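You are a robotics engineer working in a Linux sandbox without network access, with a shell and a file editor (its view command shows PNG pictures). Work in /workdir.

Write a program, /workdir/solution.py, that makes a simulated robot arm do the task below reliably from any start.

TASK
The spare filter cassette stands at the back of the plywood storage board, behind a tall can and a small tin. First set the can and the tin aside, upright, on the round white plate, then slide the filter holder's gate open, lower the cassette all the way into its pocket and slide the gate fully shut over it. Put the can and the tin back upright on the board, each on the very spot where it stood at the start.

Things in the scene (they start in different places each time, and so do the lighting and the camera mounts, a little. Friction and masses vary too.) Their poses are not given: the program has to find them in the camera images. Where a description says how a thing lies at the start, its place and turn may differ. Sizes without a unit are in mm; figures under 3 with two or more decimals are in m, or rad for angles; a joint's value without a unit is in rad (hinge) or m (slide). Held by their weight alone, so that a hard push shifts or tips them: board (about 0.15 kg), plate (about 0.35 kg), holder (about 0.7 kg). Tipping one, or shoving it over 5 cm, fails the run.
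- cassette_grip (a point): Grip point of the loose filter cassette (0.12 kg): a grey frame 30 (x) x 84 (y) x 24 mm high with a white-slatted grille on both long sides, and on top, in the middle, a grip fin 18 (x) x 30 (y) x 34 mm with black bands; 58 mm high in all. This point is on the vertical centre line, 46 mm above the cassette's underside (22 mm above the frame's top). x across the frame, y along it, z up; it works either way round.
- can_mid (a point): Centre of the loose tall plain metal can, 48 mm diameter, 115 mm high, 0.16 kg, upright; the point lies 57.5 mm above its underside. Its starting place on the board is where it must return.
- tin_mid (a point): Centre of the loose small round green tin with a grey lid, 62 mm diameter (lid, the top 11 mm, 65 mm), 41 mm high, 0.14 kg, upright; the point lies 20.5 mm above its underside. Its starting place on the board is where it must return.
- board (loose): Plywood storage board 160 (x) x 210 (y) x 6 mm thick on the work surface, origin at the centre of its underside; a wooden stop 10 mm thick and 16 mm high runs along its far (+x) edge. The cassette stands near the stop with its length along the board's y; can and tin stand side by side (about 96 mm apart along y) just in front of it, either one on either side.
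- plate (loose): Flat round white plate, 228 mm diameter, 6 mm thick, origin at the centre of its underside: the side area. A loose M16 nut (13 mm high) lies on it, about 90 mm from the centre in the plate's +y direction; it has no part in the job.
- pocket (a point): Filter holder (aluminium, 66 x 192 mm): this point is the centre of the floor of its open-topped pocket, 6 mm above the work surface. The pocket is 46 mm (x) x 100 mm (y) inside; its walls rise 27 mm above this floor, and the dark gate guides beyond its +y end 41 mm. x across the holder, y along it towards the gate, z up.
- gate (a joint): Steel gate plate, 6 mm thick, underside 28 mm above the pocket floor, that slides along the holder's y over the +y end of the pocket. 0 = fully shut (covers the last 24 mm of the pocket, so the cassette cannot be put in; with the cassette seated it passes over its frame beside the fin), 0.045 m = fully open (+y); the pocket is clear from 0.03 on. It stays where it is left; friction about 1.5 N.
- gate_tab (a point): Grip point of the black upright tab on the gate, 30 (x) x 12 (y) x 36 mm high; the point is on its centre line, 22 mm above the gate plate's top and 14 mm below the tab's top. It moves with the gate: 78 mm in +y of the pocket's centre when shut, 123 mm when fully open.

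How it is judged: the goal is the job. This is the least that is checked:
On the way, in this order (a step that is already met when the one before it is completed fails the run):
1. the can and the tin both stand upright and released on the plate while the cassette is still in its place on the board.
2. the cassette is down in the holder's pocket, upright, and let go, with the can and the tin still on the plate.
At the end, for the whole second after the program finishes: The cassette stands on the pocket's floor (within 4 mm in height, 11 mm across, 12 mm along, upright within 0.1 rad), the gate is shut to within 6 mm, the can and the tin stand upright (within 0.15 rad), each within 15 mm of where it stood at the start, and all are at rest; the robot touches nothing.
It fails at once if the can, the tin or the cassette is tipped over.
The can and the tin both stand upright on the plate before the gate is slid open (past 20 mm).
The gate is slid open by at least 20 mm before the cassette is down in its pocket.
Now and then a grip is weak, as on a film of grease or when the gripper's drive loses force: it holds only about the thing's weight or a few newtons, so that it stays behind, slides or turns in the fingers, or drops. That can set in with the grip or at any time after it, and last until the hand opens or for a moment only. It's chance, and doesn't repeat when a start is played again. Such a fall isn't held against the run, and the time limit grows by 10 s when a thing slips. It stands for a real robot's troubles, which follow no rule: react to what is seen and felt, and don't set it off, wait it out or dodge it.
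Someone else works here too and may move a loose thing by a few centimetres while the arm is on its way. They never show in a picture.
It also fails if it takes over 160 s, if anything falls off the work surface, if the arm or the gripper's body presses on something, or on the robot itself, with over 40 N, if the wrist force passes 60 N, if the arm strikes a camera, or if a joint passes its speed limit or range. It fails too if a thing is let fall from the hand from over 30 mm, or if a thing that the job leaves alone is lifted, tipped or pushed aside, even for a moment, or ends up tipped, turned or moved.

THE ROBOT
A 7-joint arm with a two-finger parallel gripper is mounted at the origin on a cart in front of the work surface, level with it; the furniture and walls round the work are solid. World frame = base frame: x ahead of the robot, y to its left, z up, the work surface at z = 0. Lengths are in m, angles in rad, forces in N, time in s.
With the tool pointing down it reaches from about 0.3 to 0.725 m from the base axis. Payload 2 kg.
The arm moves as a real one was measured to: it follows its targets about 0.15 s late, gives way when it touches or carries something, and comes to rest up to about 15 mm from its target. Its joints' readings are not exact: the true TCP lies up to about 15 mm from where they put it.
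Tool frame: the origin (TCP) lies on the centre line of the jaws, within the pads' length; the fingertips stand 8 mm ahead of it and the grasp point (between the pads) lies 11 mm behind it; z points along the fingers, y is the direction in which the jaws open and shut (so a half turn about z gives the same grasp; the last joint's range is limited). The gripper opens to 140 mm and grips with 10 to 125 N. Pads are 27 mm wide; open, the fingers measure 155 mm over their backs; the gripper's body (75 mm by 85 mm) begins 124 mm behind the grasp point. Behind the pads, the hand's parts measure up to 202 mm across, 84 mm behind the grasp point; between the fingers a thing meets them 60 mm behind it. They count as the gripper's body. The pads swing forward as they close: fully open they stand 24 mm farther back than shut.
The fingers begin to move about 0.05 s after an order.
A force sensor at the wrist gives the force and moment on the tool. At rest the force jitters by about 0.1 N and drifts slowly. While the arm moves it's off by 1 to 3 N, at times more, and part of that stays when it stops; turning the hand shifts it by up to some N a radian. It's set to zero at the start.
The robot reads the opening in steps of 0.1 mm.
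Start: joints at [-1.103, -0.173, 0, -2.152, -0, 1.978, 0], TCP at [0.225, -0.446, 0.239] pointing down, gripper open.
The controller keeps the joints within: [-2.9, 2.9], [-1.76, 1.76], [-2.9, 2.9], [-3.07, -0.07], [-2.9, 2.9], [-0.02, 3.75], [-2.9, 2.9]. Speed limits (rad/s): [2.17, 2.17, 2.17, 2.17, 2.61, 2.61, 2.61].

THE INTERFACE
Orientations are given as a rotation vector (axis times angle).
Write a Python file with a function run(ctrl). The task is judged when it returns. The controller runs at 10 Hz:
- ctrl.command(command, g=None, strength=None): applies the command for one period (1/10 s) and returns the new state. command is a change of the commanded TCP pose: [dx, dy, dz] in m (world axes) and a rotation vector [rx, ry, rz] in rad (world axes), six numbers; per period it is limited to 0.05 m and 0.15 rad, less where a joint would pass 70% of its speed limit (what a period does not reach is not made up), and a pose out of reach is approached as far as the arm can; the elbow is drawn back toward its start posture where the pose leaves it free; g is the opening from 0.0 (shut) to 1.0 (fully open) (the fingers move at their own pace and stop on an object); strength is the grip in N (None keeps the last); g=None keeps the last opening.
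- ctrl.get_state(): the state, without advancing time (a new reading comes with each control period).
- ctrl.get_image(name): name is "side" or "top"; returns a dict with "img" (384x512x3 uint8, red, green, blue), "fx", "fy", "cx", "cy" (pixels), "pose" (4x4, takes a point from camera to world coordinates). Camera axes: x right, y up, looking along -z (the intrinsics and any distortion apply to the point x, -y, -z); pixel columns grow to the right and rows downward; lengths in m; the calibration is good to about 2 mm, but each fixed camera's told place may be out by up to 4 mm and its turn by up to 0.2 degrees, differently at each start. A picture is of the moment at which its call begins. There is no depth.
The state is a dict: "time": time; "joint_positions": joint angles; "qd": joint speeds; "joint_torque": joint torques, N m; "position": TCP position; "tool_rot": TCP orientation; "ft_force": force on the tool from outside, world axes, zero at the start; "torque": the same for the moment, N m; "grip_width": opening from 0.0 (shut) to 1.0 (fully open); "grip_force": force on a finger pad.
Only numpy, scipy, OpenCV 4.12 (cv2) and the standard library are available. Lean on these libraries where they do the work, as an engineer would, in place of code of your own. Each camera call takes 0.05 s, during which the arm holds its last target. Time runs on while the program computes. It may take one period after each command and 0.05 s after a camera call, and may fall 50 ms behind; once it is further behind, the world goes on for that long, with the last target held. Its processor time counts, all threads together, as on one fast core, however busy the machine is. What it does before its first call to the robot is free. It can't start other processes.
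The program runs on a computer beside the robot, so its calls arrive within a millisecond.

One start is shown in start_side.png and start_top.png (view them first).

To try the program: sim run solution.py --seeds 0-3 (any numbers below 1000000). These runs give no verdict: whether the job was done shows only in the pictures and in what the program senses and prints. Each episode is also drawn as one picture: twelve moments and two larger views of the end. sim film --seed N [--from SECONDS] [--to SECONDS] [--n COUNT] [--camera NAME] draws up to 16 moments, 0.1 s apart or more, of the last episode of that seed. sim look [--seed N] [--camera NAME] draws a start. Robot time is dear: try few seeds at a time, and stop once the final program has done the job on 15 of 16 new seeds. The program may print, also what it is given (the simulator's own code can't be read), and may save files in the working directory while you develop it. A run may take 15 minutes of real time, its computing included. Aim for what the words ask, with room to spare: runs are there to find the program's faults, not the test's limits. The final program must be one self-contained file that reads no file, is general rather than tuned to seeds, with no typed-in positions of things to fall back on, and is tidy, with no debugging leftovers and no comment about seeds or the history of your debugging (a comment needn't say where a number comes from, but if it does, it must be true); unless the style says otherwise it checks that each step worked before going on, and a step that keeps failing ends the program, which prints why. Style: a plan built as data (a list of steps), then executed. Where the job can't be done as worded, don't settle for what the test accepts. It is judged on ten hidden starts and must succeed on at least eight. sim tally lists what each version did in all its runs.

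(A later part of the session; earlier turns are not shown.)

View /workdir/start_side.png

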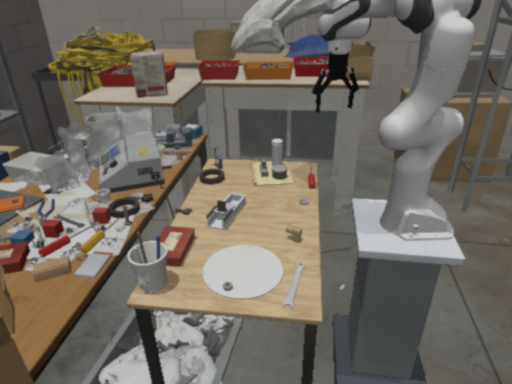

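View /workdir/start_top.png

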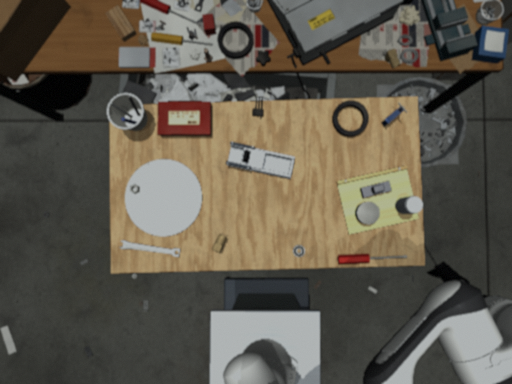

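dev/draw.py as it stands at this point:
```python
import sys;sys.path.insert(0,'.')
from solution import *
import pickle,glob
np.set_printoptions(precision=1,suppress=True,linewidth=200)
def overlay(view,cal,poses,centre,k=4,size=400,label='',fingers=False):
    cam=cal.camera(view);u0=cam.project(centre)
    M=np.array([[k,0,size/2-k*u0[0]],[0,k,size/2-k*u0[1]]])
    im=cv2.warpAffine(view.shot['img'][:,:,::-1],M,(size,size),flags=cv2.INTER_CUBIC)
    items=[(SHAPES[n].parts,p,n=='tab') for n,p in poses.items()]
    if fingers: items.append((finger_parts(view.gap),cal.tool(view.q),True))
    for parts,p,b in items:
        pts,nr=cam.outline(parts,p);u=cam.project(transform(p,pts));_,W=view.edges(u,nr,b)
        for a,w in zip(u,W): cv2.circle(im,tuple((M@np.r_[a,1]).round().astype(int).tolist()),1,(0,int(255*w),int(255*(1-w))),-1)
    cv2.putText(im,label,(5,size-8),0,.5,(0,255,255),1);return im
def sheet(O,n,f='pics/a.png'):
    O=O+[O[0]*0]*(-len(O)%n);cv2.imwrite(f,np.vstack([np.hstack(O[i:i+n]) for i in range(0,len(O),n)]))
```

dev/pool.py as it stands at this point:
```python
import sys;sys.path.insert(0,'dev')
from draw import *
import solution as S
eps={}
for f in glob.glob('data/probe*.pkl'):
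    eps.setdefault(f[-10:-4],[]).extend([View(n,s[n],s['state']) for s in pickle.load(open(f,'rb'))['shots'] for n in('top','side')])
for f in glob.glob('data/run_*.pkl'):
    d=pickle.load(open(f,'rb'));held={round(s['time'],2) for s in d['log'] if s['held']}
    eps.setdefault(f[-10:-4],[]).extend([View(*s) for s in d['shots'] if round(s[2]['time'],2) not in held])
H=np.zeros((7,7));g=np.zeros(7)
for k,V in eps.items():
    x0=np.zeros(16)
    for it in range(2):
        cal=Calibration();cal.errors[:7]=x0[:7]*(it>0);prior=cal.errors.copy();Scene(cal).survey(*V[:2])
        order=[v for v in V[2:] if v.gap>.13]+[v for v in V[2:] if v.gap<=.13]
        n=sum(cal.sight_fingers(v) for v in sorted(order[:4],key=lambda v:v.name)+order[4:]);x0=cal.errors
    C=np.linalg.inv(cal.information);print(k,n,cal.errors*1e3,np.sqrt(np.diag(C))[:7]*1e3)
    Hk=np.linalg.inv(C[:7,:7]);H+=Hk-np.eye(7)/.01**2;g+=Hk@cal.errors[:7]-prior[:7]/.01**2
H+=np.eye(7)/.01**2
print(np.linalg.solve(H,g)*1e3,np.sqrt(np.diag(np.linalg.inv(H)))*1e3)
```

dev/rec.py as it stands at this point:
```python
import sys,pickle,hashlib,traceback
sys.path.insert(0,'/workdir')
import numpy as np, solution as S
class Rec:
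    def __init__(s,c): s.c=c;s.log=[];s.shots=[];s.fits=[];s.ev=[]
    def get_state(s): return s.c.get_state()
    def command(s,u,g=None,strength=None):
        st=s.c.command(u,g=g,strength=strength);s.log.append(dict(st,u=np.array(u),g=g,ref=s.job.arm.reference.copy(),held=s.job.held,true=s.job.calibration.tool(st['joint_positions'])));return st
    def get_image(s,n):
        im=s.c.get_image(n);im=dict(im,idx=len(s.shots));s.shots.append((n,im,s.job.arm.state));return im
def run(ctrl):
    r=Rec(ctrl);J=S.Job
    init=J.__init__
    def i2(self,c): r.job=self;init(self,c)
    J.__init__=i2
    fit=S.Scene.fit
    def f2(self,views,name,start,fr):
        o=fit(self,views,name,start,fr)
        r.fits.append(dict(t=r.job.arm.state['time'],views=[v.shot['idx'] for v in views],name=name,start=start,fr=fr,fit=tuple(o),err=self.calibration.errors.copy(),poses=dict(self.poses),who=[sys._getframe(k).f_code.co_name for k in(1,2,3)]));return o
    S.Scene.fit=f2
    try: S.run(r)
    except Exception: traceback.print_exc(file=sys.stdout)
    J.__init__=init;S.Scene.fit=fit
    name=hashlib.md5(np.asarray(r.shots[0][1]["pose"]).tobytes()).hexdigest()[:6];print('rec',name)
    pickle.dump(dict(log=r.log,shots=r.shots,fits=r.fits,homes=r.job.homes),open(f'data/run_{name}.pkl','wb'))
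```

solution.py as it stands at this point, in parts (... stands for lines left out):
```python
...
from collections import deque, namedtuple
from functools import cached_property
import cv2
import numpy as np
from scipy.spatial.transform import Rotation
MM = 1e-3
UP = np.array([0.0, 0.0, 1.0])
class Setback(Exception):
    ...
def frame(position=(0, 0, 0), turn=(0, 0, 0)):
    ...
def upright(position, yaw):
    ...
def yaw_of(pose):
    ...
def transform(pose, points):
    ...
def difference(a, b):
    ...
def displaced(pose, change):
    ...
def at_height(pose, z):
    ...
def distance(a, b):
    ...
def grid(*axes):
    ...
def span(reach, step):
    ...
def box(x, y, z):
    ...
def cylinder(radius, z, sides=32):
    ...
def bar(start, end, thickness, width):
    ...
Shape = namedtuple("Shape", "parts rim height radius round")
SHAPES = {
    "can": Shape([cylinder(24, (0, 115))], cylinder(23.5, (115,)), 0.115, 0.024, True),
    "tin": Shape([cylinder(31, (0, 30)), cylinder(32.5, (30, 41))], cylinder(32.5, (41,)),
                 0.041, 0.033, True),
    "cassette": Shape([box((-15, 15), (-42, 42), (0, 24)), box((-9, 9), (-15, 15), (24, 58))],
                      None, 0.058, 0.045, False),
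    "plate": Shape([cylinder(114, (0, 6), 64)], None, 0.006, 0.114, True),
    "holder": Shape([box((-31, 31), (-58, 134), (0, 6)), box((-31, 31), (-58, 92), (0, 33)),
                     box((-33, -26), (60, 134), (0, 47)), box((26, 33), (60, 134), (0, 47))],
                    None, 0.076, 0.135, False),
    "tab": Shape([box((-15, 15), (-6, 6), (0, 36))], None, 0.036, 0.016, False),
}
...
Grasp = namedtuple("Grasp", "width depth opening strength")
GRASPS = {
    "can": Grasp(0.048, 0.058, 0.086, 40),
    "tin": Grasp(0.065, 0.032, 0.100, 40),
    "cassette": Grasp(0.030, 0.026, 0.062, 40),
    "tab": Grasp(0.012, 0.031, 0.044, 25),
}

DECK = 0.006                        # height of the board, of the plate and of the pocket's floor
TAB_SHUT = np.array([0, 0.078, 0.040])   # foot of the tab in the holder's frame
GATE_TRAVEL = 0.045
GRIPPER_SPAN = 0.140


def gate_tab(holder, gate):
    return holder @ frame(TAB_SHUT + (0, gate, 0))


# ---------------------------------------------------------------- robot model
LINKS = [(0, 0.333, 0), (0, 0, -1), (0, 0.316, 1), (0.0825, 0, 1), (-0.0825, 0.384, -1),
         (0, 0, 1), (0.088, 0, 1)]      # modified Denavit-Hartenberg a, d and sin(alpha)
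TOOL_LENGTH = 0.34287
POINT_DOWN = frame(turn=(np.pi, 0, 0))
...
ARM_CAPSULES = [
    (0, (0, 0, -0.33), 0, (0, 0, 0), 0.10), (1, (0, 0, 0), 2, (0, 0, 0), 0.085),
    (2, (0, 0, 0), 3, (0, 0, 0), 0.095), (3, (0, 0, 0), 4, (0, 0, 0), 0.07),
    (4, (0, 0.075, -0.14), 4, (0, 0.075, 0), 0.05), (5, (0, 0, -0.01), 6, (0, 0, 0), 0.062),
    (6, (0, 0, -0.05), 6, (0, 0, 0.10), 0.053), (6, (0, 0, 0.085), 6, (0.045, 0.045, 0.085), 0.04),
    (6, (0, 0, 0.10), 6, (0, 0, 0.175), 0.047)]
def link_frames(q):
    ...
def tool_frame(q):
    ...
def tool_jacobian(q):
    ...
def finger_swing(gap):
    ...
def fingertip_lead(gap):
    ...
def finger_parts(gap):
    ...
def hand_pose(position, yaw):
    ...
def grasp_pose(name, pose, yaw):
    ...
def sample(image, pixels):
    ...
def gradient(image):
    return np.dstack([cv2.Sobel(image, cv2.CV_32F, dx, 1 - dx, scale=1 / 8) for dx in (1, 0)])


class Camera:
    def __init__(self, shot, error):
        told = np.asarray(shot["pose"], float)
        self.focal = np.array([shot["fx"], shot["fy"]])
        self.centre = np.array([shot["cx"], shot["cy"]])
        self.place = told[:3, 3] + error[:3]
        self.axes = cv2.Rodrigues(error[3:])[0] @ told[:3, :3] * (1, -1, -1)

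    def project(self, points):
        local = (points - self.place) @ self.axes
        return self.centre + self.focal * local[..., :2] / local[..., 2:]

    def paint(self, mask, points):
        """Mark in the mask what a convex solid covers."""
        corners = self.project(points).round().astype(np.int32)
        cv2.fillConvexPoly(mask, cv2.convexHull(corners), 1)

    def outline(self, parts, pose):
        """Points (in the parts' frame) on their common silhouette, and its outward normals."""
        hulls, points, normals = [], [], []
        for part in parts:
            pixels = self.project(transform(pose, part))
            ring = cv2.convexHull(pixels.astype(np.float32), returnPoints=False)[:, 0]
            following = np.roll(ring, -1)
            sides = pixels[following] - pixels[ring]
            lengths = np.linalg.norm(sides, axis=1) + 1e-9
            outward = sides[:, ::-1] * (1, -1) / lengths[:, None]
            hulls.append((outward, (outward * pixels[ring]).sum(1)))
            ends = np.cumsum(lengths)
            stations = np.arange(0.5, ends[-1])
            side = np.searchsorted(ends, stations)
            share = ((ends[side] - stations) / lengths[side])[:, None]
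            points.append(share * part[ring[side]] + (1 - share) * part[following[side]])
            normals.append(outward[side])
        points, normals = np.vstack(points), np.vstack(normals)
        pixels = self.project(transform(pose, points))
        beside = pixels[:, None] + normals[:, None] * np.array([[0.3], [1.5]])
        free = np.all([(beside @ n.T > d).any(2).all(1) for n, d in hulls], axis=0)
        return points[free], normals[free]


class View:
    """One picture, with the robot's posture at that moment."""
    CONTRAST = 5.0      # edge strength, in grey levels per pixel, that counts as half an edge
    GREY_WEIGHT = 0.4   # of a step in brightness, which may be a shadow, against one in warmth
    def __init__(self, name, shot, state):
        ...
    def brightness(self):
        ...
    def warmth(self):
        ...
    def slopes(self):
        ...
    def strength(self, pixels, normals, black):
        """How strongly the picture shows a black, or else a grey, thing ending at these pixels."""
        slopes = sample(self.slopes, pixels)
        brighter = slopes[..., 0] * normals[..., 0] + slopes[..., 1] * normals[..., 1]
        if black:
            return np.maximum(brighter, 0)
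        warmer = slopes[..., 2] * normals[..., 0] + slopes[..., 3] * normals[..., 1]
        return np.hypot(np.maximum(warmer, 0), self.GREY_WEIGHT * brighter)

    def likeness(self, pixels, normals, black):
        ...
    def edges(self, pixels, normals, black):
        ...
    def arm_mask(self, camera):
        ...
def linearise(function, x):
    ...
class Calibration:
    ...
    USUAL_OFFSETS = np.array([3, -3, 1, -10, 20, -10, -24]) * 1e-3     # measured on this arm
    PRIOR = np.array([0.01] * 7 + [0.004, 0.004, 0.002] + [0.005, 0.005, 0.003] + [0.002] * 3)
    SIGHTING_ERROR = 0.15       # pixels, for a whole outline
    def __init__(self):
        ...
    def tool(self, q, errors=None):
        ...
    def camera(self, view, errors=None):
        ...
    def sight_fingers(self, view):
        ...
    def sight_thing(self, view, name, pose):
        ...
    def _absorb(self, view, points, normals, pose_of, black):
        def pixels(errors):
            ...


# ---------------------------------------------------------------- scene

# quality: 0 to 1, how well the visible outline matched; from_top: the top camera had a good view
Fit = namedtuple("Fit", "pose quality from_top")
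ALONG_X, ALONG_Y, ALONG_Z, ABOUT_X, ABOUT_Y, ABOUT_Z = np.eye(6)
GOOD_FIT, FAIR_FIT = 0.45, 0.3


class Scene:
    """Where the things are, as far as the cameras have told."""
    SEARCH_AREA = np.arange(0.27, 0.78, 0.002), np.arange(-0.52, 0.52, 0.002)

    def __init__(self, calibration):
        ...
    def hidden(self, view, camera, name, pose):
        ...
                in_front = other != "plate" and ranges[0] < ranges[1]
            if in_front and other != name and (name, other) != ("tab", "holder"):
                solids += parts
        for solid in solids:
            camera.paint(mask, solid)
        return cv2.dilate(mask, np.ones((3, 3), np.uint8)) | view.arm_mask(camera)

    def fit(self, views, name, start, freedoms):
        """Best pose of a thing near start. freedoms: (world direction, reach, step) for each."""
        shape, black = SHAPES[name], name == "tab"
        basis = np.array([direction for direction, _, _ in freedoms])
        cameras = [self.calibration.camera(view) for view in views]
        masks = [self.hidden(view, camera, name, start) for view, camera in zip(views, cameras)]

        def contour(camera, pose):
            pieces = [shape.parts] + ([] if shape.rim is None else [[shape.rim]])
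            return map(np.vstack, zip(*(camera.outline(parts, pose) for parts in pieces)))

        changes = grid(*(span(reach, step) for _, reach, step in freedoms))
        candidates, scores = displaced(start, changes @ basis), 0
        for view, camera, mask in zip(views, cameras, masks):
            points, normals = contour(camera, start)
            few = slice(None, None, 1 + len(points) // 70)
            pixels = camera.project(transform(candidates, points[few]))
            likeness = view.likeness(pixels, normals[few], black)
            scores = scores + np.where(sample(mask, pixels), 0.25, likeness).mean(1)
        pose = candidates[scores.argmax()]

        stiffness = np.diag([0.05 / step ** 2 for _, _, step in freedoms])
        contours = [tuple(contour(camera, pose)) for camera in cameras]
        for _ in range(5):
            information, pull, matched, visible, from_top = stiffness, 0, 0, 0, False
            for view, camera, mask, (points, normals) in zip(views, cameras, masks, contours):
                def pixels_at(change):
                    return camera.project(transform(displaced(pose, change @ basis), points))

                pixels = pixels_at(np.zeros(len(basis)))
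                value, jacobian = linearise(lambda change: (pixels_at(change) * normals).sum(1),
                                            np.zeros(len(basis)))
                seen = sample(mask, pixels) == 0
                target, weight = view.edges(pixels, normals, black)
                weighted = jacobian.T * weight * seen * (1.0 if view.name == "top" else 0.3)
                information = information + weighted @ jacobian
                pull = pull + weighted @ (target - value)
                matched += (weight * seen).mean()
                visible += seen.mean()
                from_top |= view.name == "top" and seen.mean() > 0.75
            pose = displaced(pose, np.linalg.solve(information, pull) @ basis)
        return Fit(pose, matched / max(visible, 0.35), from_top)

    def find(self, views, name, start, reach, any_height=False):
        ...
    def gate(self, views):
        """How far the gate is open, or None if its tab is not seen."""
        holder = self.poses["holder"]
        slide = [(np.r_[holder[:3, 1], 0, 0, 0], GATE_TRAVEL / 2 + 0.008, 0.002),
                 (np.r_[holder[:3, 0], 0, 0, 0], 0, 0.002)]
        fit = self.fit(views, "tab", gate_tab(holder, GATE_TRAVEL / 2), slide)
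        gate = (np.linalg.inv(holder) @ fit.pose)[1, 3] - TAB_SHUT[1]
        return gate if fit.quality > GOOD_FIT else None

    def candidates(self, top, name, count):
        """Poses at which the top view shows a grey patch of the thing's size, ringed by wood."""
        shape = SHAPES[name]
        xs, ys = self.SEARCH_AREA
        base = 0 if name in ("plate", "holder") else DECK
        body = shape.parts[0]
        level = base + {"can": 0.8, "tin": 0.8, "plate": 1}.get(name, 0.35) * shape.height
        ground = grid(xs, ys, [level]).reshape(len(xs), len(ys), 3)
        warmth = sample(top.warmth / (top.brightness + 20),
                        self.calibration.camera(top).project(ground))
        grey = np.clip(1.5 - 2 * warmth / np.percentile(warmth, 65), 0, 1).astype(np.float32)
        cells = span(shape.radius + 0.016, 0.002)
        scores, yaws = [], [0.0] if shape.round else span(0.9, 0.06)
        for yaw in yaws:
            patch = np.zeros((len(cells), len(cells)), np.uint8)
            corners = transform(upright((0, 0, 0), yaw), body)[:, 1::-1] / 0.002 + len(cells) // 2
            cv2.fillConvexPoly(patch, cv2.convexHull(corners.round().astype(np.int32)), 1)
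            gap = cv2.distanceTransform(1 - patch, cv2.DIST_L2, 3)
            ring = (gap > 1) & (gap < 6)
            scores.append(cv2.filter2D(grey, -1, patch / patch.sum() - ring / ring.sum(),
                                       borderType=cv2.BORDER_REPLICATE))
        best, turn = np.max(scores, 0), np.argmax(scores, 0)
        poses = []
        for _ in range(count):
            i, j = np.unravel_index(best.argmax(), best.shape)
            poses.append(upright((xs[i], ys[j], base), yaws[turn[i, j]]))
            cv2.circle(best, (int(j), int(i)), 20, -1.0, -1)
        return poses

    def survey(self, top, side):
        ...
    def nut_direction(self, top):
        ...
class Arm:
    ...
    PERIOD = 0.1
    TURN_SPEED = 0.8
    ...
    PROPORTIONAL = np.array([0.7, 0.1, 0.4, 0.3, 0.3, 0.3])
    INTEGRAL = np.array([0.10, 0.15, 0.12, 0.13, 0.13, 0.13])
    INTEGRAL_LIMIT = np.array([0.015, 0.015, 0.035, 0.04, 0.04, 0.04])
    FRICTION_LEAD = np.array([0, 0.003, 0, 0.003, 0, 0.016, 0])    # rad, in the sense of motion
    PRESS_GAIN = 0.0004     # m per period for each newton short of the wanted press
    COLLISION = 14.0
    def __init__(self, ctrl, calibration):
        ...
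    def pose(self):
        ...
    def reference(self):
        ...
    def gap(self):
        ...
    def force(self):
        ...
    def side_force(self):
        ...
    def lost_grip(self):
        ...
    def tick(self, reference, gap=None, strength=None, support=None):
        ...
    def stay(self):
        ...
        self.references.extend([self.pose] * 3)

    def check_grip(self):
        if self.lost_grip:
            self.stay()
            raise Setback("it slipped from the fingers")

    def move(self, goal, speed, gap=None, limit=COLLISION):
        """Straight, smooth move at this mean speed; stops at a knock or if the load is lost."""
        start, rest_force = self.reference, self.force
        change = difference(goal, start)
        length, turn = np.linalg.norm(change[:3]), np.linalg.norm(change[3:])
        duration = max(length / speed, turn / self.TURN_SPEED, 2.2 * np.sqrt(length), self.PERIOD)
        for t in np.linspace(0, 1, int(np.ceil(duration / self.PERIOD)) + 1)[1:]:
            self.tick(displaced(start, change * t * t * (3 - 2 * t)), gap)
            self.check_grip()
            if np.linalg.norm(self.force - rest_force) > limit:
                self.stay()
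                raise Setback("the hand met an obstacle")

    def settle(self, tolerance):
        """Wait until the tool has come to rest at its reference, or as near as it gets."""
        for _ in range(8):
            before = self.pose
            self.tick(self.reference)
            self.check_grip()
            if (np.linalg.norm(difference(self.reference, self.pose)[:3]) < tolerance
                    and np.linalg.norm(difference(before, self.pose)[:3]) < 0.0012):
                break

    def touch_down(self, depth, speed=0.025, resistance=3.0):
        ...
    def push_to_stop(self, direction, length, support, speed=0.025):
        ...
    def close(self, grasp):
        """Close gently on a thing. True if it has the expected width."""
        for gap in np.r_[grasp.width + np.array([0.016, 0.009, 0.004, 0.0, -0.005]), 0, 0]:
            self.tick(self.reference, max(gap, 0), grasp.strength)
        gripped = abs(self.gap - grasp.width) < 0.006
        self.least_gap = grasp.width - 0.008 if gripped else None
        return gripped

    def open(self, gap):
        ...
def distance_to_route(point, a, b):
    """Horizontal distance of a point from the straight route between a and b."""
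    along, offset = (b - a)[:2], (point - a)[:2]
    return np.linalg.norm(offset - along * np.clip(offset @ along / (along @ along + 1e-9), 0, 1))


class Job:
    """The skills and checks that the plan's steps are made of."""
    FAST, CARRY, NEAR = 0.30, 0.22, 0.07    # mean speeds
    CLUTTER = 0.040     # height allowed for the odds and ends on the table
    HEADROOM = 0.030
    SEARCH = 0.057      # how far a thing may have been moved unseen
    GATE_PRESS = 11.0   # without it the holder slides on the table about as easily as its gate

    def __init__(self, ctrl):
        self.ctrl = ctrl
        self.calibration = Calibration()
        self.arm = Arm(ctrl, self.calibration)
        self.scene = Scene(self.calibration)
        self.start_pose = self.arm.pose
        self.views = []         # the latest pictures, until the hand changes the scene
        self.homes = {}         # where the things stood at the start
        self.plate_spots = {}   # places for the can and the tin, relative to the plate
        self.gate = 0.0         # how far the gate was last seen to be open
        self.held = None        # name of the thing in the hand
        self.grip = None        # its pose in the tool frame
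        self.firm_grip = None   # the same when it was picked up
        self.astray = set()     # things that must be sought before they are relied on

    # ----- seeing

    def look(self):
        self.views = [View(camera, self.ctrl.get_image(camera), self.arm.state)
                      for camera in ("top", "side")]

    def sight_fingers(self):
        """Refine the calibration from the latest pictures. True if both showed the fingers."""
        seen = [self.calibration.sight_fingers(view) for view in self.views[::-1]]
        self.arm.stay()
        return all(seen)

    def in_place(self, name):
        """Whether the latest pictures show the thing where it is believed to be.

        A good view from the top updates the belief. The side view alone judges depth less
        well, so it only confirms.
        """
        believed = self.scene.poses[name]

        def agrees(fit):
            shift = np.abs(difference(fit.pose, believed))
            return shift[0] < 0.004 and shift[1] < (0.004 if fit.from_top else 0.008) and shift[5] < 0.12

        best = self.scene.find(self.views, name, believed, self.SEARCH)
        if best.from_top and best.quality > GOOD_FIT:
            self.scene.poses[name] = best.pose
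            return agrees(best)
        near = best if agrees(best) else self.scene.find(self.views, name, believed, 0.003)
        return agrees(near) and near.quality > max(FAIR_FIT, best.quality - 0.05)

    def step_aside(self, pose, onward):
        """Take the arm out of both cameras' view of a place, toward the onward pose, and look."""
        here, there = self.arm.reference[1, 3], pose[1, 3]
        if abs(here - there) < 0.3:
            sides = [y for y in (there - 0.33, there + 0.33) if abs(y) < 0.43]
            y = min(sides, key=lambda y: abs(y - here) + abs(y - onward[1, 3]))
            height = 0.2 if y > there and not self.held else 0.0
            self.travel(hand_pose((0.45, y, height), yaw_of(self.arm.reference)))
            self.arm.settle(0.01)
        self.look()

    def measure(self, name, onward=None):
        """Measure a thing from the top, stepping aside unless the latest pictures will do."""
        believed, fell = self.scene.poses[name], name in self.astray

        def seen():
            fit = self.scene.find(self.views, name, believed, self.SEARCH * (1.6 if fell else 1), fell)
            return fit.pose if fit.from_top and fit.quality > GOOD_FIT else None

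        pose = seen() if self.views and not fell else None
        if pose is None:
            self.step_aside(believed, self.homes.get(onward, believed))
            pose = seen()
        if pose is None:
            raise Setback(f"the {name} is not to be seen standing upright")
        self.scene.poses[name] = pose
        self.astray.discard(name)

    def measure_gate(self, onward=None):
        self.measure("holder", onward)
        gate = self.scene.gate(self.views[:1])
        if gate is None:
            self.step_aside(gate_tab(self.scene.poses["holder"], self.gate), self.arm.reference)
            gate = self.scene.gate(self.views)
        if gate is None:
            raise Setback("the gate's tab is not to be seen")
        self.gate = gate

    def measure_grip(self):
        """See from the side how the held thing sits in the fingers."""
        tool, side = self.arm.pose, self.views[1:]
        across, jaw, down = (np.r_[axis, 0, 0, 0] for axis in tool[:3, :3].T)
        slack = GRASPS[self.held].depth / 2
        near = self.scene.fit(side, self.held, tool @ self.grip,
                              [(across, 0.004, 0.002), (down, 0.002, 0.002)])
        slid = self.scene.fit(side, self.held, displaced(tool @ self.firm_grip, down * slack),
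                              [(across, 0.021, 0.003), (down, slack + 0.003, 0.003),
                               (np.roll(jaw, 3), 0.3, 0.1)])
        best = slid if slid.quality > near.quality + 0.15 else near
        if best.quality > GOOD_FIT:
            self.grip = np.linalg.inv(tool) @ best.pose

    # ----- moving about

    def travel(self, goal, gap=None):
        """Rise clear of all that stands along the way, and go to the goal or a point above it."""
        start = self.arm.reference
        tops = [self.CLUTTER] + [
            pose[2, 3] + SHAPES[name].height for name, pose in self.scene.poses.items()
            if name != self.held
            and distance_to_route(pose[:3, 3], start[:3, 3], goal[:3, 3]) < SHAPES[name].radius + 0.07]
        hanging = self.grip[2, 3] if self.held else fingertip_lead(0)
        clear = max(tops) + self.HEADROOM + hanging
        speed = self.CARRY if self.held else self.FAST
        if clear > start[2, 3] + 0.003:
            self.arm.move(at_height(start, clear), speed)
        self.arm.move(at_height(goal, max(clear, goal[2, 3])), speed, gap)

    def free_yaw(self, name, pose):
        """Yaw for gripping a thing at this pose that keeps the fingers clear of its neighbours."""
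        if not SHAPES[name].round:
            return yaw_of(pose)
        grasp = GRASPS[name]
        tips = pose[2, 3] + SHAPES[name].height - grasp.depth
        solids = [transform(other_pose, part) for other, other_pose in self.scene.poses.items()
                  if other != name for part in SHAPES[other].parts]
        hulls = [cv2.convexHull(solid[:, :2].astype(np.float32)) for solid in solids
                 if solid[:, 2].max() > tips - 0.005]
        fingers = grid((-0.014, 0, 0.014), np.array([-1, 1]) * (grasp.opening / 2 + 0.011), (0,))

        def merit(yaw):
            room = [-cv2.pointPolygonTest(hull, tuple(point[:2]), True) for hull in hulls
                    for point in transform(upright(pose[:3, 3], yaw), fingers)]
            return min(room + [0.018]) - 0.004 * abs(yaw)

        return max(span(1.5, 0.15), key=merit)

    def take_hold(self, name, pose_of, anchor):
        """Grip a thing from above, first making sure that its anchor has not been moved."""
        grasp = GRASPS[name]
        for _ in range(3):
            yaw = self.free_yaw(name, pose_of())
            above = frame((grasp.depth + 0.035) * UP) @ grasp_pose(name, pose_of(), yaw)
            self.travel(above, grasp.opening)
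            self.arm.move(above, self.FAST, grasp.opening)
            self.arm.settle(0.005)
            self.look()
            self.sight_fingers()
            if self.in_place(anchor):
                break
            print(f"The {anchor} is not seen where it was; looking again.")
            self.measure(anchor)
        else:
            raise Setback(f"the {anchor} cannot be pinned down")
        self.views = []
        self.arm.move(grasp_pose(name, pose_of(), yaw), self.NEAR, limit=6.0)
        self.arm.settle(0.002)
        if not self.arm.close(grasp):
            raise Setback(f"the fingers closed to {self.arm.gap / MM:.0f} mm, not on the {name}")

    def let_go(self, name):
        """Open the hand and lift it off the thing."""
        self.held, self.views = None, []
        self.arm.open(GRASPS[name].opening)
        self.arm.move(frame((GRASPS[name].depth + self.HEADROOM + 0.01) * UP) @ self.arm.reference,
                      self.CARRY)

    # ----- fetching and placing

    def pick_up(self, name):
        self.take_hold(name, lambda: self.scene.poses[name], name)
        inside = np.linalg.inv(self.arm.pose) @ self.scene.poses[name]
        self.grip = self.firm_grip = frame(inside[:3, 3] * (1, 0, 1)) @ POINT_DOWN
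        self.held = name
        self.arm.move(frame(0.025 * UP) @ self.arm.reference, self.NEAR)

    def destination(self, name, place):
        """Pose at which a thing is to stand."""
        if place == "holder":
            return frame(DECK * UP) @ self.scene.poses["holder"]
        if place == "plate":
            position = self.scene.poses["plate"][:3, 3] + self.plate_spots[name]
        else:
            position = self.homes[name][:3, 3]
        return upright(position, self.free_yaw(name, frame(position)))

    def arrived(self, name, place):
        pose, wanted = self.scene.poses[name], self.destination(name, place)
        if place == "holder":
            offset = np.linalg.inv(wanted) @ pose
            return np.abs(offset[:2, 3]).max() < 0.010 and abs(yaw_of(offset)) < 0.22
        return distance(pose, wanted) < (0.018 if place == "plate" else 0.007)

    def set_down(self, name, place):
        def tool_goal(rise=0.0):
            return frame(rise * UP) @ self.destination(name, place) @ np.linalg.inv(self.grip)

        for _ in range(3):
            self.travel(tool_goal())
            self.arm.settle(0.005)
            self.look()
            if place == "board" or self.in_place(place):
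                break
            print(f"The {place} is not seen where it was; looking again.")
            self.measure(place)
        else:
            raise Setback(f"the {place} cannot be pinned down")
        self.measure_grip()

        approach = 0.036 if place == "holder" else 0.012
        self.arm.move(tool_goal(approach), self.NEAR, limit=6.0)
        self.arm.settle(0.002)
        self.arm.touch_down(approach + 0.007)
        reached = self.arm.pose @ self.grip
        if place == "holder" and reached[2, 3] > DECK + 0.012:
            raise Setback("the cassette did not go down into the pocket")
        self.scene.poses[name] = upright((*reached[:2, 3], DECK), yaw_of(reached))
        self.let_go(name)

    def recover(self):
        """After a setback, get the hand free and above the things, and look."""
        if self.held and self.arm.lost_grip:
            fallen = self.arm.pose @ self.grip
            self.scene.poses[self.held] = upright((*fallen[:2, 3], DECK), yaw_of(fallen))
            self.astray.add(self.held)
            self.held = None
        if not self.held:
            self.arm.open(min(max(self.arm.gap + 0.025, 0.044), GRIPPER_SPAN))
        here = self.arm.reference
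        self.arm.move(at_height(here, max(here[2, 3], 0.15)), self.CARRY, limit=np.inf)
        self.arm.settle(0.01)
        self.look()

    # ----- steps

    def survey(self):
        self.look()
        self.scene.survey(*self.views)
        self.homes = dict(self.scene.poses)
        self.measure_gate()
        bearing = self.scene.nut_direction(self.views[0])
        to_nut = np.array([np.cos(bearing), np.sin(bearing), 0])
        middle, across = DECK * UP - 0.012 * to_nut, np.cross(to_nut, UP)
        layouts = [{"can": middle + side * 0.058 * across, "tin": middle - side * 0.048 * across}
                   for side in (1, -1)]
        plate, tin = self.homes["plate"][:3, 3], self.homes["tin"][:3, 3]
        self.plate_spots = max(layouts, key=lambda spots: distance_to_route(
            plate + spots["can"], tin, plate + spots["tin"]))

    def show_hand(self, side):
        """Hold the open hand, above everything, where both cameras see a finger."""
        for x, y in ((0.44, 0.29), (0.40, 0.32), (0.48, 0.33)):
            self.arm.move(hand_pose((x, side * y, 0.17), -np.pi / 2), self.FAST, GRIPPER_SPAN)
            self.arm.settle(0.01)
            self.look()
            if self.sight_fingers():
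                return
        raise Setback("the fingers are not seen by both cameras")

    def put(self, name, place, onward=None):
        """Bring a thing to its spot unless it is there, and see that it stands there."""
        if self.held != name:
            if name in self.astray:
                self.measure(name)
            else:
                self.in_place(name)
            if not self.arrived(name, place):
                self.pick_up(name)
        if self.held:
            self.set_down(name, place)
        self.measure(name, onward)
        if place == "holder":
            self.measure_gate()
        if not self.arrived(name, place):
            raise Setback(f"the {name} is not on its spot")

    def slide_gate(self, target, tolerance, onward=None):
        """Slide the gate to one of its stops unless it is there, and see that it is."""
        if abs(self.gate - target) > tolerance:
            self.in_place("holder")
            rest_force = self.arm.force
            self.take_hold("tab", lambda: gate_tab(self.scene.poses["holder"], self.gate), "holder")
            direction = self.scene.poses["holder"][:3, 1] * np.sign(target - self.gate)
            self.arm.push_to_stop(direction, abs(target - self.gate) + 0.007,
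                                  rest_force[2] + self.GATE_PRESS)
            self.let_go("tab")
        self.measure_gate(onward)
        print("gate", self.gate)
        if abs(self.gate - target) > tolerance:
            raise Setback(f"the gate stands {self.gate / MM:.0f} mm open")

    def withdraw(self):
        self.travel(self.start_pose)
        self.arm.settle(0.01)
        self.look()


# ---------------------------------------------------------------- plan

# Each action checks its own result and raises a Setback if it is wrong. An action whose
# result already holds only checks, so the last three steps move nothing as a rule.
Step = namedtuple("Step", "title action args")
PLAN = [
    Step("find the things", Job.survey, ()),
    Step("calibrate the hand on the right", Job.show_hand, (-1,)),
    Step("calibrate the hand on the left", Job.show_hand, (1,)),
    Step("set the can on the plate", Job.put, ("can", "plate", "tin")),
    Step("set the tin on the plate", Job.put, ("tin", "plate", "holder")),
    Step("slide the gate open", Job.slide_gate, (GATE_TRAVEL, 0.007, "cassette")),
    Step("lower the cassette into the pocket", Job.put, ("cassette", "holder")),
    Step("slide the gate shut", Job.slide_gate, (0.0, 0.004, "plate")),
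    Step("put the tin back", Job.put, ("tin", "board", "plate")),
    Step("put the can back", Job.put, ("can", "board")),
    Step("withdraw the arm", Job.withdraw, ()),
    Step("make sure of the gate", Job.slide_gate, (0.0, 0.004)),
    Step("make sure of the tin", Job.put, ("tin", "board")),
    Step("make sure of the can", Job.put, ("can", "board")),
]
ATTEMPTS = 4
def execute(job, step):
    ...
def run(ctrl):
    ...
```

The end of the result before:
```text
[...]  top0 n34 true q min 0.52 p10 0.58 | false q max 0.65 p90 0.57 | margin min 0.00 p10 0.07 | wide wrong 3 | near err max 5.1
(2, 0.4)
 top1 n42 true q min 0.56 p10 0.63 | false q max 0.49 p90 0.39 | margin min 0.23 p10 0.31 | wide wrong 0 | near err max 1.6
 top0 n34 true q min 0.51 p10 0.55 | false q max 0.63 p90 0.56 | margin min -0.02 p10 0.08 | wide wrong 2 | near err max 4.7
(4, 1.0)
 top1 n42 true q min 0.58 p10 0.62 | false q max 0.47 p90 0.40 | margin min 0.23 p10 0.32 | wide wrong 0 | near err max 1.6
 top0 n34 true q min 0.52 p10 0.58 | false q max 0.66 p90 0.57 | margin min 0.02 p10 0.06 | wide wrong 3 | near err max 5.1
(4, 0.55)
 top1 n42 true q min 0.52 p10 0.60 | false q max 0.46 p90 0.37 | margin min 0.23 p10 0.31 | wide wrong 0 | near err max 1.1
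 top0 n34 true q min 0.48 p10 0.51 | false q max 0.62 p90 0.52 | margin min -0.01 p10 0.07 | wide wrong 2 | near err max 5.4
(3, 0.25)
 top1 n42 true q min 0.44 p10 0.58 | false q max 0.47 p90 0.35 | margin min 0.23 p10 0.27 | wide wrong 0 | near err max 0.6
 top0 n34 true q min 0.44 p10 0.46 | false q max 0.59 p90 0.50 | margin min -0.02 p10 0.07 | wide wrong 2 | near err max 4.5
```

```bash
cd /workdir; sed -i 's/CONTRAST = 5.0 /CONTRAST = 3.0 /; s/GREY_WEIGHT = 0.4 /GREY_WEIGHT = 0.55/; s/GOOD_FIT, FAIR_FIT = 0.45, 0.3/GOOD_FIT, FAIR_FIT = 0.48, 0.38/' solution.py
cat > dev/ev2.py <<'E'
import sys;sys.path.insert(0,'dev')
from draw import *
import solution as S
O=[]
S.SHAPES['fin']=Shape([box((-9,9),(-15,15),(24,58))],None,.058,.02,False)
for f in sorted(glob.glob('data/run_*.pkl')):
    d=pickle.load(open(f,'rb'));X=[x for x in d['fits'] if x['name']=='holder' and x['fit'][2] and x['who'][2]=='measure' and x['t']>36][:2]
    for x in X:
        cal=Calibration();cal.errors=x['err'];sc=Scene(cal);sc.poses={};V=[View(*d['shots'][i]) for i in x['views']];p=frame(DECK*UP)@x['fit'][0]
        fr=[(ALONG_X,.006,.002),(ALONG_Y,.006,.002)]
        a=sc.fit(V[:1],'cassette',p,fr);b=sc.fit(V[:1],'fin',p,fr)
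        t=S.SHAPES['tab'];S.SHAPES['tab']=S.SHAPES['cassette'];c=sc.fit(V[:1],'tab',p,fr);S.SHAPES['tab']=t
        print(f[9:15],'%.0f'%x['t'],*['q%.2f %s'%(k.quality,(np.linalg.inv(p)@k.pose)[:2,3]*1e3) for k in(a,b,c)])
        O.append(overlay(V[0],cal,{},p[:3,3],k=6,size=360))
sheet(O,4)
E
python3 dev/ev2.py
```

View /workdir/pics/a.png

```text
3d4ee8 41 q0.43 [-2.7  3.2] q0.23 [-8.9  6.3] q0.23 [-8.8  5. ]
3d4ee8 54 q0.77 [ 0.7 -0.5] q0.62 [-4.   1.6] q0.84 [ 0.7 -1.2]
45e1fb 44 q0.52 [ 2.1 -3. ] q0.29 [3.5 2.1] q0.14 [-6.8  6.4]
45e1fb 57 q0.80 [-2.8  5. ] q0.41 [ 5.9 -0.4] q0.84 [-3.  5.]
beed2e 45 q0.47 [3.7 4.9] q0.29 [7.  1.6] q0.06 [-5.4 -4.3]
beed2e 58 q0.87 [-2.3 -1.6] q0.61 [ 2.1 -1.1] q0.90 [-2.3 -1.6]
e8fa86 39 q0.45 [ 4.6 -0.2] q0.29 [8.8 0.7] q0.19 [-6.  -8.2]
e8fa86 51 q0.87 [0.2 0.3] q0.67 [4.5 0.9] q0.78 [0.1 2.5]
ffe44b 38 q0.41 [3.8 0.3] q0.46 [ 7.  -6.5] q0.26 [-4.7 -7.4]
ffe44b 50 q0.65 [0.2 2.5] q0.69 [ 3.2 -6.1] q0.62 [0.2 2.2]
```

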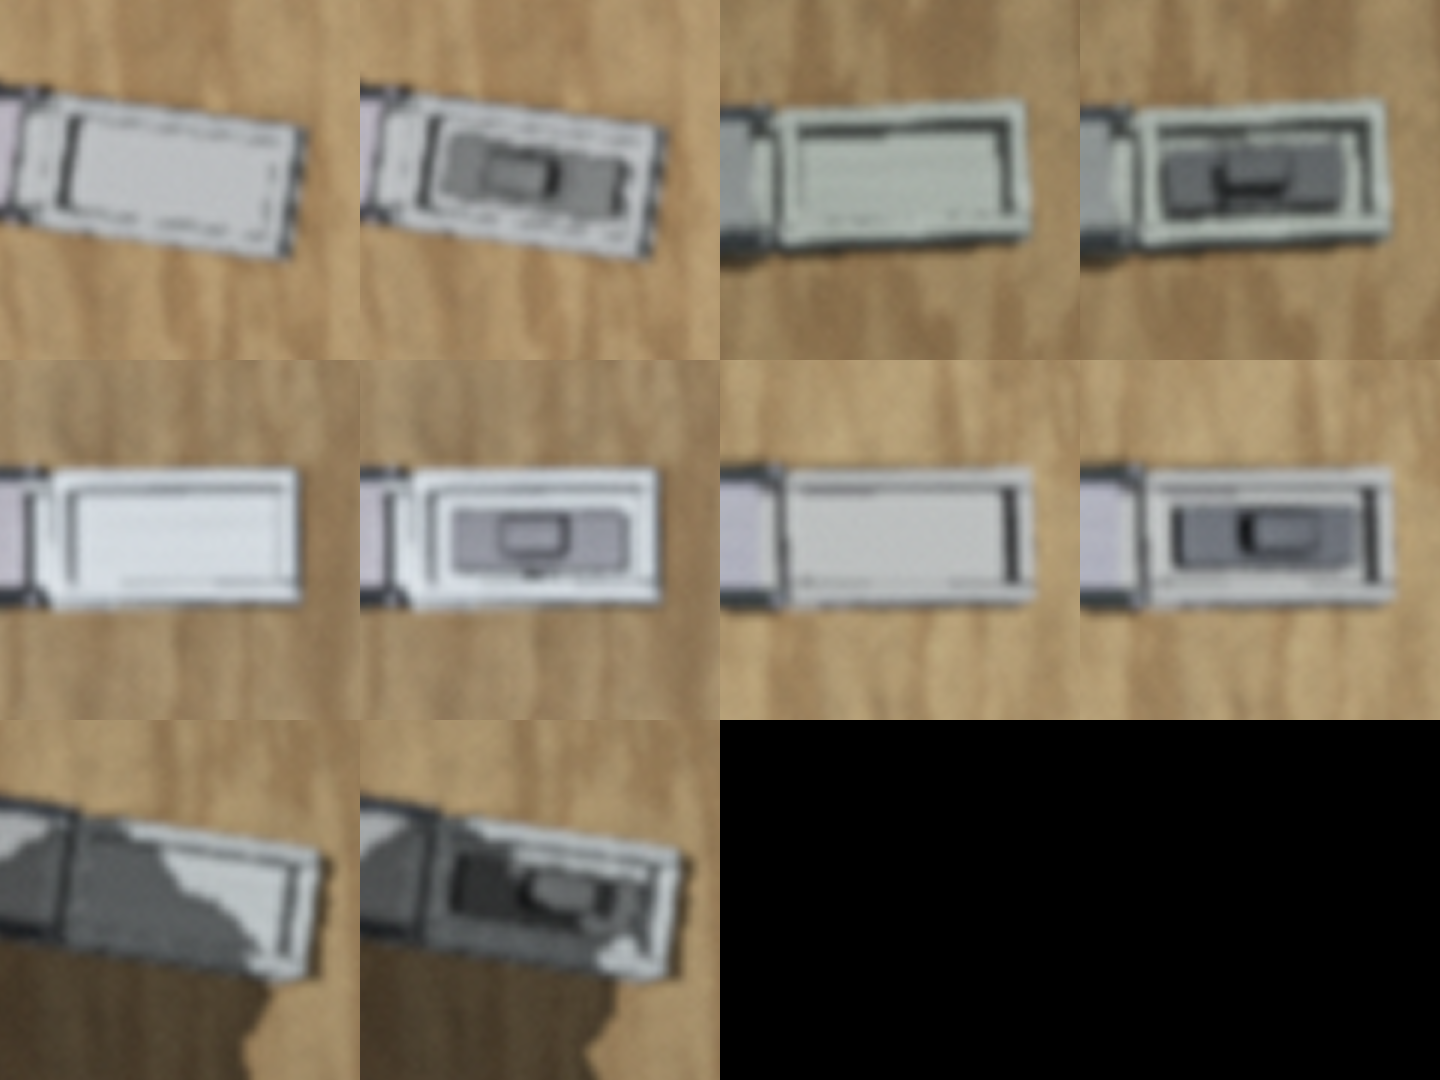

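```bash
cd /workdir; python3 - <<'E'
s=open('solution.py').read()
def rep(a,b,n=1):
    global s
    assert s.count(a)==n,(s.count(a),a); s=s.replace(a,b)
def between(a,b,new):
    global s
    i=s.index(a);j=s.index(b,i);s=s[:i]+new+s[j:]
s=s.replace("black)","dark)").replace("if black:","if dark:")
rep("shows a black, or else a grey, thing","shows a dark, or else a grey, thing")
rep('''    def fit(self, views, name, start, freedoms):
        """Best pose of a thing near start. freedoms: (world direction, reach, step) for each."""
        shape, black = SHAPES[name], name == "tab"
''','''    def fit(self, views, name, start, freedoms, dark=False):
        """Best pose of a thing near start. freedoms: (world direction, reach, step) for each."""
        shape = SHAPES[name]
''')
rep("GATE_TRAVEL / 2), slide)","GATE_TRAVEL / 2), slide, dark=True)")
rep('''    def candidates(self''','''    def cassette_in_pocket(self, top):
        """Pose of the cassette if it shows, dark against the aluminium, inside the pocket."""
        floor = frame(DECK * UP) @ self.poses["holder"]
        play = [(ALONG_X, 0.008, 0.002), (ALONG_Y, 0.008, 0.002), (ABOUT_Z, 0.1, 0.1)]
        fit = self.fit([top], "cassette", floor, play, dark=True)
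        inside = np.abs((np.linalg.inv(floor) @ fit.pose)[:2, 3]).max() < 0.010
        return fit.pose if inside and fit.quality > FAIR_FIT else None

    def candidates(self''')
rep('''        gripped = abs(self.gap - grasp.width) < 0.006
        self.least_gap = grasp.width - 0.008 if gripped else None
        return gripped
''','''        if abs(self.gap - grasp.width) > 0.006:
            raise Setback(f"the fingers closed to {self.gap / MM:.0f} mm, not {grasp.width / MM:.0f}")
        if self.state["grip_force"] < grasp.strength / 3:
            raise Setback("the grip is weak")
        self.least_gap = grasp.width - 0.008
''')
rep('''"""Close gently on a thing. True if it has the expected width."""''','''"""Close gently on a thing, and check its width and the grip's force."""''')
rep('''        if not self.arm.close(grasp):
            raise Setback(f"the fingers closed to {self.arm.gap / MM:.0f} mm, not on the {name}")
''','''        self.arm.close(grasp)
''')
rep('''        self.firm_grip = None   # the same when it was picked up
''','')
rep("# its pose in the tool frame","# its pose in the tool frame when it was picked up")
between("    def step_aside(","    def measure(",'''    def step_aside(self, pose, onward):
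        """Take the arm out of both cameras' view of a place, toward the onward pose, and look."""
        here, there, onward = self.arm.reference[:3, 3], pose[:3, 3], onward[:3, 3]
        if abs(here[1] - there[1]) < 0.3:
            spots = grid((0.38, 0.47, 0.56), there[1] + np.array([-0.33, 0.33]), (0,))
            spots = [spot for spot in spots if abs(spot[1]) < 0.43
                     and distance_to_route(spot, there, self.side_camera) > 0.07]
            spot = min(spots, key=lambda spot: np.linalg.norm(spot - here) + np.linalg.norm(spot - onward))
            self.travel(hand_pose(spot, yaw_of(self.arm.reference)))
            self.arm.settle(0.01)
        self.look()

''')
rep('''        self.views = []         # the latest''','''        self.side_camera = None
        self.views = []         # the latest''')
rep('''        self.homes = dict(self.scene.poses)
''','''        self.homes = dict(self.scene.poses)
        self.side_camera = self.calibration.camera(self.views[1]).place
''')
between("    def measure_grip(","    # ----- moving about",'''    def sag(self):
        """How far the latest side picture shows the held thing to have slid down the fingers."""
        firm, side = self.arm.pose @ self.grip, self.views[1:]
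        half = GRASPS[self.held].depth / 2
        near = self.scene.fit(side, self.held, firm, [(ALONG_X, 0.002, 0.002), (ALONG_Z, 0.002, 0.002)])
        slid = self.scene.fit(side, self.held, frame(-half * UP) @ firm,
                              [(ALONG_X, 0.002, 0.002), (ALONG_Z, half, 0.002)])
        clearly = slid.quality > max(GOOD_FIT, near.quality + 0.08)
        return max(firm[2, 3] - slid.pose[2, 3], 0.0) if clearly else 0.0

''')
rep('''        hanging = self.grip[2, 3] if self.held else fingertip_lead(0)
        clear = max(tops) + self.HEADROOM + hanging
        speed = self.CARRY if self.held else self.FAST
        if clear > start[2, 3] + 0.003:
            self.arm.move(at_height(start, clear), speed)
        self.arm.move(at_height(goal, max(clear, goal[2, 3])), speed, gap)
''','''        hanging = self.grip[2, 3] + 0.005 if self.held else fingertip_lead(0)
        clear = max(tops) + self.HEADROOM + hanging
        speed = self.CARRY if self.held else self.FAST
        if clear > start[2, 3] + 0.003:
            self.arm.move(at_height(start, clear), speed)
        self.arm.move(at_height(goal, max(clear, goal[2, 3])), speed, gap)
''')
between("    def pick_up(","    def destination(",'''    def pick_up(self, name):
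        """Grip a thing and lift it; if it is seen to slide, set it down again at once."""
        self.take_hold(name, lambda: self.scene.poses[name], name)
        standing = self.scene.poses[name]
        inside = np.linalg.inv(self.arm.pose) @ standing
        self.held, self.grip = name, frame(inside[:3, 3] * (1, 0, 1)) @ POINT_DOWN
        gripped = self.arm.pose @ self.grip
        self.arm.move(frame(0.025 * UP) @ self.arm.reference, self.NEAR)
        self.arm.settle(0.005)
        self.look()
        if self.sag() > 0.008:
            self.lower(upright(gripped[:3, 3], yaw_of(gripped)), 0.025)
            self.release(standing[2, 3])
            raise Setback(f"the {name} slides in the fingers")

''')
between("    def arrived(","    def recover(",'''    def arrived(self, name, place):
        off = distance(self.scene.poses[name], self.destination(name, place))
        return off < (0.018 if place == "plate" else 0.007)

    def lower(self, pose, margin):
        """Bring the held thing down to a pose, feeling for contact over the last margin.

        Returns how much sooner the contact came than it would with the grip unchanged.
        """
        goal = pose @ np.linalg.inv(self.grip)
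        margin = min(margin, self.arm.reference[2, 3] - goal[2, 3])
        self.arm.move(frame(margin * UP) @ goal, self.NEAR, limit=6.0)
        self.arm.settle(0.002)
        self.arm.touch_down(margin + 0.009)
        return self.arm.pose[2, 3] - goal[2, 3]

    def release(self, level=DECK):
        reached = self.arm.pose @ self.grip
        self.scene.poses[self.held] = upright((*reached[:2, 3], level), yaw_of(reached))
        self.let_go(self.held)

    def carry_over(self, pose):
        self.travel(pose @ np.linalg.inv(self.grip))
        self.arm.settle(0.005)
        self.look()

    def set_down(self, name, place):
        for _ in range(3):
            self.carry_over(self.destination(name, place))
            if place == "board" or self.in_place(place):
                break
            print(f"The {place} is not seen where it was; looking again.")
            self.measure(place)
        else:
            raise Setback(f"the {place} cannot be pinned down")
        sag = self.sag()
        margin = self.knocked + sag + (POCKET_DEPTH if place == "holder" else 0) + 0.010
        early = self.lower(self.destination(name, place), margin)
        if place == "holder" and early > sag + 0.012:
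            self.carry_over(self.homes[name])
            self.lower(self.homes[name], GRASPS[name].depth + 0.010)
            self.release()
            self.measure_gate()
            raise Setback("the cassette did not go down, so it was put back for a fresh grip")
        self.release()

''')
rep("margin = self.knocked + sag +","margin = sag +")
rep('''        self.arm.move(frame(margin * UP) @ goal, self.NEAR, limit=6.0)
        self.arm.settle(0.002)
        self.arm.touch_down(margin + 0.009)
''','''        if self.arm.move_until(frame(margin * UP) @ goal, self.NEAR, 6.0):
            self.arm.settle(0.002)
            self.arm.touch_down(margin + 0.009)
''')
between("    def move(self, goal","    def settle(",'''    def move_until(self, goal, speed, limit, gap=None):
        """Straight, smooth move at this mean speed. False if a force above limit stopped it."""
        start, rest_force = self.reference, self.force
        change = difference(goal, start)
        length, turn = np.linalg.norm(change[:3]), np.linalg.norm(change[3:])
        duration = max(length / speed, turn / self.TURN_SPEED, 2.2 * np.sqrt(length), self.PERIOD)
        for t in np.linspace(0, 1, int(np.ceil(duration / self.PERIOD)) + 1)[1:]:
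            self.tick(displaced(start, change * t * t * (3 - 2 * t)), gap)
            self.check_grip()
            if np.linalg.norm(self.force - rest_force) > limit:
                self.stay()
                return False
        return True

    def move(self, goal, speed, gap=None, limit=COLLISION):
        if not self.move_until(goal, speed, limit, gap):
            raise Setback("the hand met an obstacle")

''')
rep("GATE_TRAVEL = 0.045\n","GATE_TRAVEL = 0.045\nPOCKET_DEPTH = 0.027\n")
between("    def put(","    def slide_gate(",'''    def put(self, name, place, onward=None):
        """Bring the can or the tin to its spot unless it is there, and see that it stands there."""
        if not self.held:
            self.refresh(name)
            if not self.arrived(name, place):
                self.pick_up(name)
        if self.held:
            self.set_down(name, place)
        self.measure(name, onward)
        if not self.arrived(name, place):
            raise Setback(f"the {name} is not on its spot")

    def seat_cassette(self):
        """Lower the cassette into the pocket unless it is there, and see that it is."""
        def seated():
            self.measure_gate()
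            pose = self.scene.cassette_in_pocket(self.views[0])
            if pose is not None:
                self.scene.poses["cassette"] = pose
                self.astray.discard("cassette")
            return pose is not None

        if not self.held:
            if distance(self.scene.poses["cassette"], self.scene.poses["holder"]) < 0.06 and seated():
                return
            self.refresh("cassette")
            self.pick_up("cassette")
        self.set_down("cassette", "holder")
        if not seated():
            self.astray.add("cassette")
            raise Setback("the cassette is not seen in the pocket")

''')
rep('''    def measure_gate(self''','''    def refresh(self, name):
        """Bring the belief about a thing up to date before going for it."""
        if name in self.astray or not self.views:
            self.measure(name)
        else:
            self.in_place(name)

    def measure_gate(self''')
rep('''            self.in_place("holder")
            rest_force''','''            self.refresh("holder")
            rest_force''')
rep('''        print("gate", self.gate)\n''','')
rep('Job.put, ("cassette", "holder"))','Job.seat_cassette, ())')
rep("(0.0, 0.004","(0.0, 0.005",2)
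rep('''        if pose is None:
            raise Setback(f"the {name} is not to be seen standing upright")
''','''        if pose is None:
            self.astray.add(name)
            raise Setback(f"the {name} is not to be seen standing upright")
''')
rep('''            fit = self.scene.find(self.views, name, believed, self.SEARCH * (1.6 if fell else 1), fell)
''','''            fit = self.scene.find(self.views, name, believed, self.SEARCH * (1.6 if fell else 1),
                                  any_height=fell and name in GRASPS)
''')
open('solution.py','w').write(s)
r=open('dev/rec.py').read()
r=r.replace("def f2(self,views,name,start,fr):\n        o=fit(self,views,name,start,fr)","def f2(self,views,name,start,fr,**k):\n        o=fit(self,views,name,start,fr,**k)")
open('dev/rec.py','w').write(r)
E
python3 -m pyflakes solution.py 2>/dev/null; grep -n black solution.py; time sim run dev/rec.py --seeds 6-11 | grep -v -e 'done: find' -e 'done: calib' -e 'done: make' -e 'done: with'
```

```text
seed 6: ran (99.86 s, 3.26 s of it while the program computed)
  peaks (forces smoothed over 0.04 s; joint_speed as a share of its limit): {'wrist_N': 12.03, 'joint_speed': 0.72}
  printed:
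     18.7 s  done: set the can on the plate
     31.1 s  done: set the tin on the plate
     40.2 s  done: slide the gate open
     55.6 s  done: lower the cassette into the pocket
     67.5 s  done: slide the gate shut
    The tin is not seen where it was; looking again.
     84.1 s  done: put the tin back
     95.6 s  done: put the can back
    The job is done.
    rec 4a7d31
seed 7: ran (97.63 s, 3.33 s of it while the program computed)
  peaks (forces smoothed over 0.04 s; joint_speed as a share of its limit): {'wrist_N': 13.43, 'joint_speed': 0.69}
  printed:
     20.4 s  done: set the can on the plate
     34.6 s  done: set the tin on the plate
     43.6 s  done: slide the gate open
     56.2 s  done: lower the cassette into the pocket
     65.8 s  done: slide the gate shut
     79.1 s  done: put the tin back
     93.0 s  done: put the can back
    The job is done.
    rec 5c8368
seed 8: ran (95.33 s, 3.73 s of it while the program computed)
  peaks (forces smoothed over 0.04 s; joint_speed as a share of its limit): {'wrist_N': 12.24, 'joint_speed': 0.62}; upsets: ['holder was moved 16 mm at 4.9 s']
  printed:
     19.1 s  done: set the can on the plate
     31.5 s  done: set the tin on the plate
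     42.1 s  done: slide the gate open
     54.9 s  done: lower the cassette into the pocket
     65.5 s  done: slide the gate shut
     78.9 s  done: put the tin back
     91.2 s  done: put the can back
    The job is done.
    rec 90043f
seed 9: ran (106.38 s, 4.08 s of it while the program computed)
  peaks (forces smoothed over 0.04 s; joint_speed as a share of its limit): {'wrist_N': 12.5, 'joint_speed': 0.72}; upsets: ['holder was moved 22 mm at 19.7 s']
  printed:
     20.8 s  done: set the can on the plate
     35.1 s  done: set the tin on the plate
    The holder is not seen where it was; looking again.
     48.3 s  done: slide the gate open
     62.9 s  done: lower the cassette into the pocket
     73.0 s  done: slide the gate shut
     87.4 s  done: put the tin back
    102.4 s  done: put the can back
    The job is done.
    rec d6fdb2
seed 10: ran (99.19 s, 3.29 s of it while the program computed)
  peaks (forces smoothed over 0.04 s; joint_speed as a share of its limit): {'wrist_N': 13.5, 'joint_speed': 0.7}
  printed:
     20.5 s  done: set the can on the plate
     34.6 s  done: set the tin on the plate
     43.8 s  done: slide the gate open
     56.8 s  done: lower the cassette into the pocket
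     66.5 s  done: slide the gate shut
     80.3 s  done: put the tin back
     95.0 s  done: put the can back
    The job is done.
    rec e06492
seed 11: ran (92.19 s, 2.99 s of it while the program computed)
  peaks (forces smoothed over 0.04 s; joint_speed as a share of its limit): {'wrist_N': 12.17, 'joint_speed': 0.64}
  printed:
     18.4 s  done: set the can on the plate
     31.1 s  done: set the tin on the plate
     40.9 s  done: slide the gate open
     54.0 s  done: lower the cassette into the pocket
     64.0 s  done: slide the gate shut
     76.9 s  done: put the tin back
     88.6 s  done: put the can back
    The job is done.
    rec 122836
seed 6 drawn, picture: /workdir/pics/film_32_6.png
seed 7 drawn, picture: /workdir/pics/film_32_7.png
seed 8 drawn, picture: /workdir/pics/film_32_8.png
seed 9 drawn, picture: /workdir/pics/film_32_9.png
seed 10 drawn, picture: /workdir/pics/film_32_10.png
seed 11 drawn, picture: /workdir/pics/film_32_11.png
6 run

real	10m26.020s
user	0m0.047s
sys	0m0.008s
```

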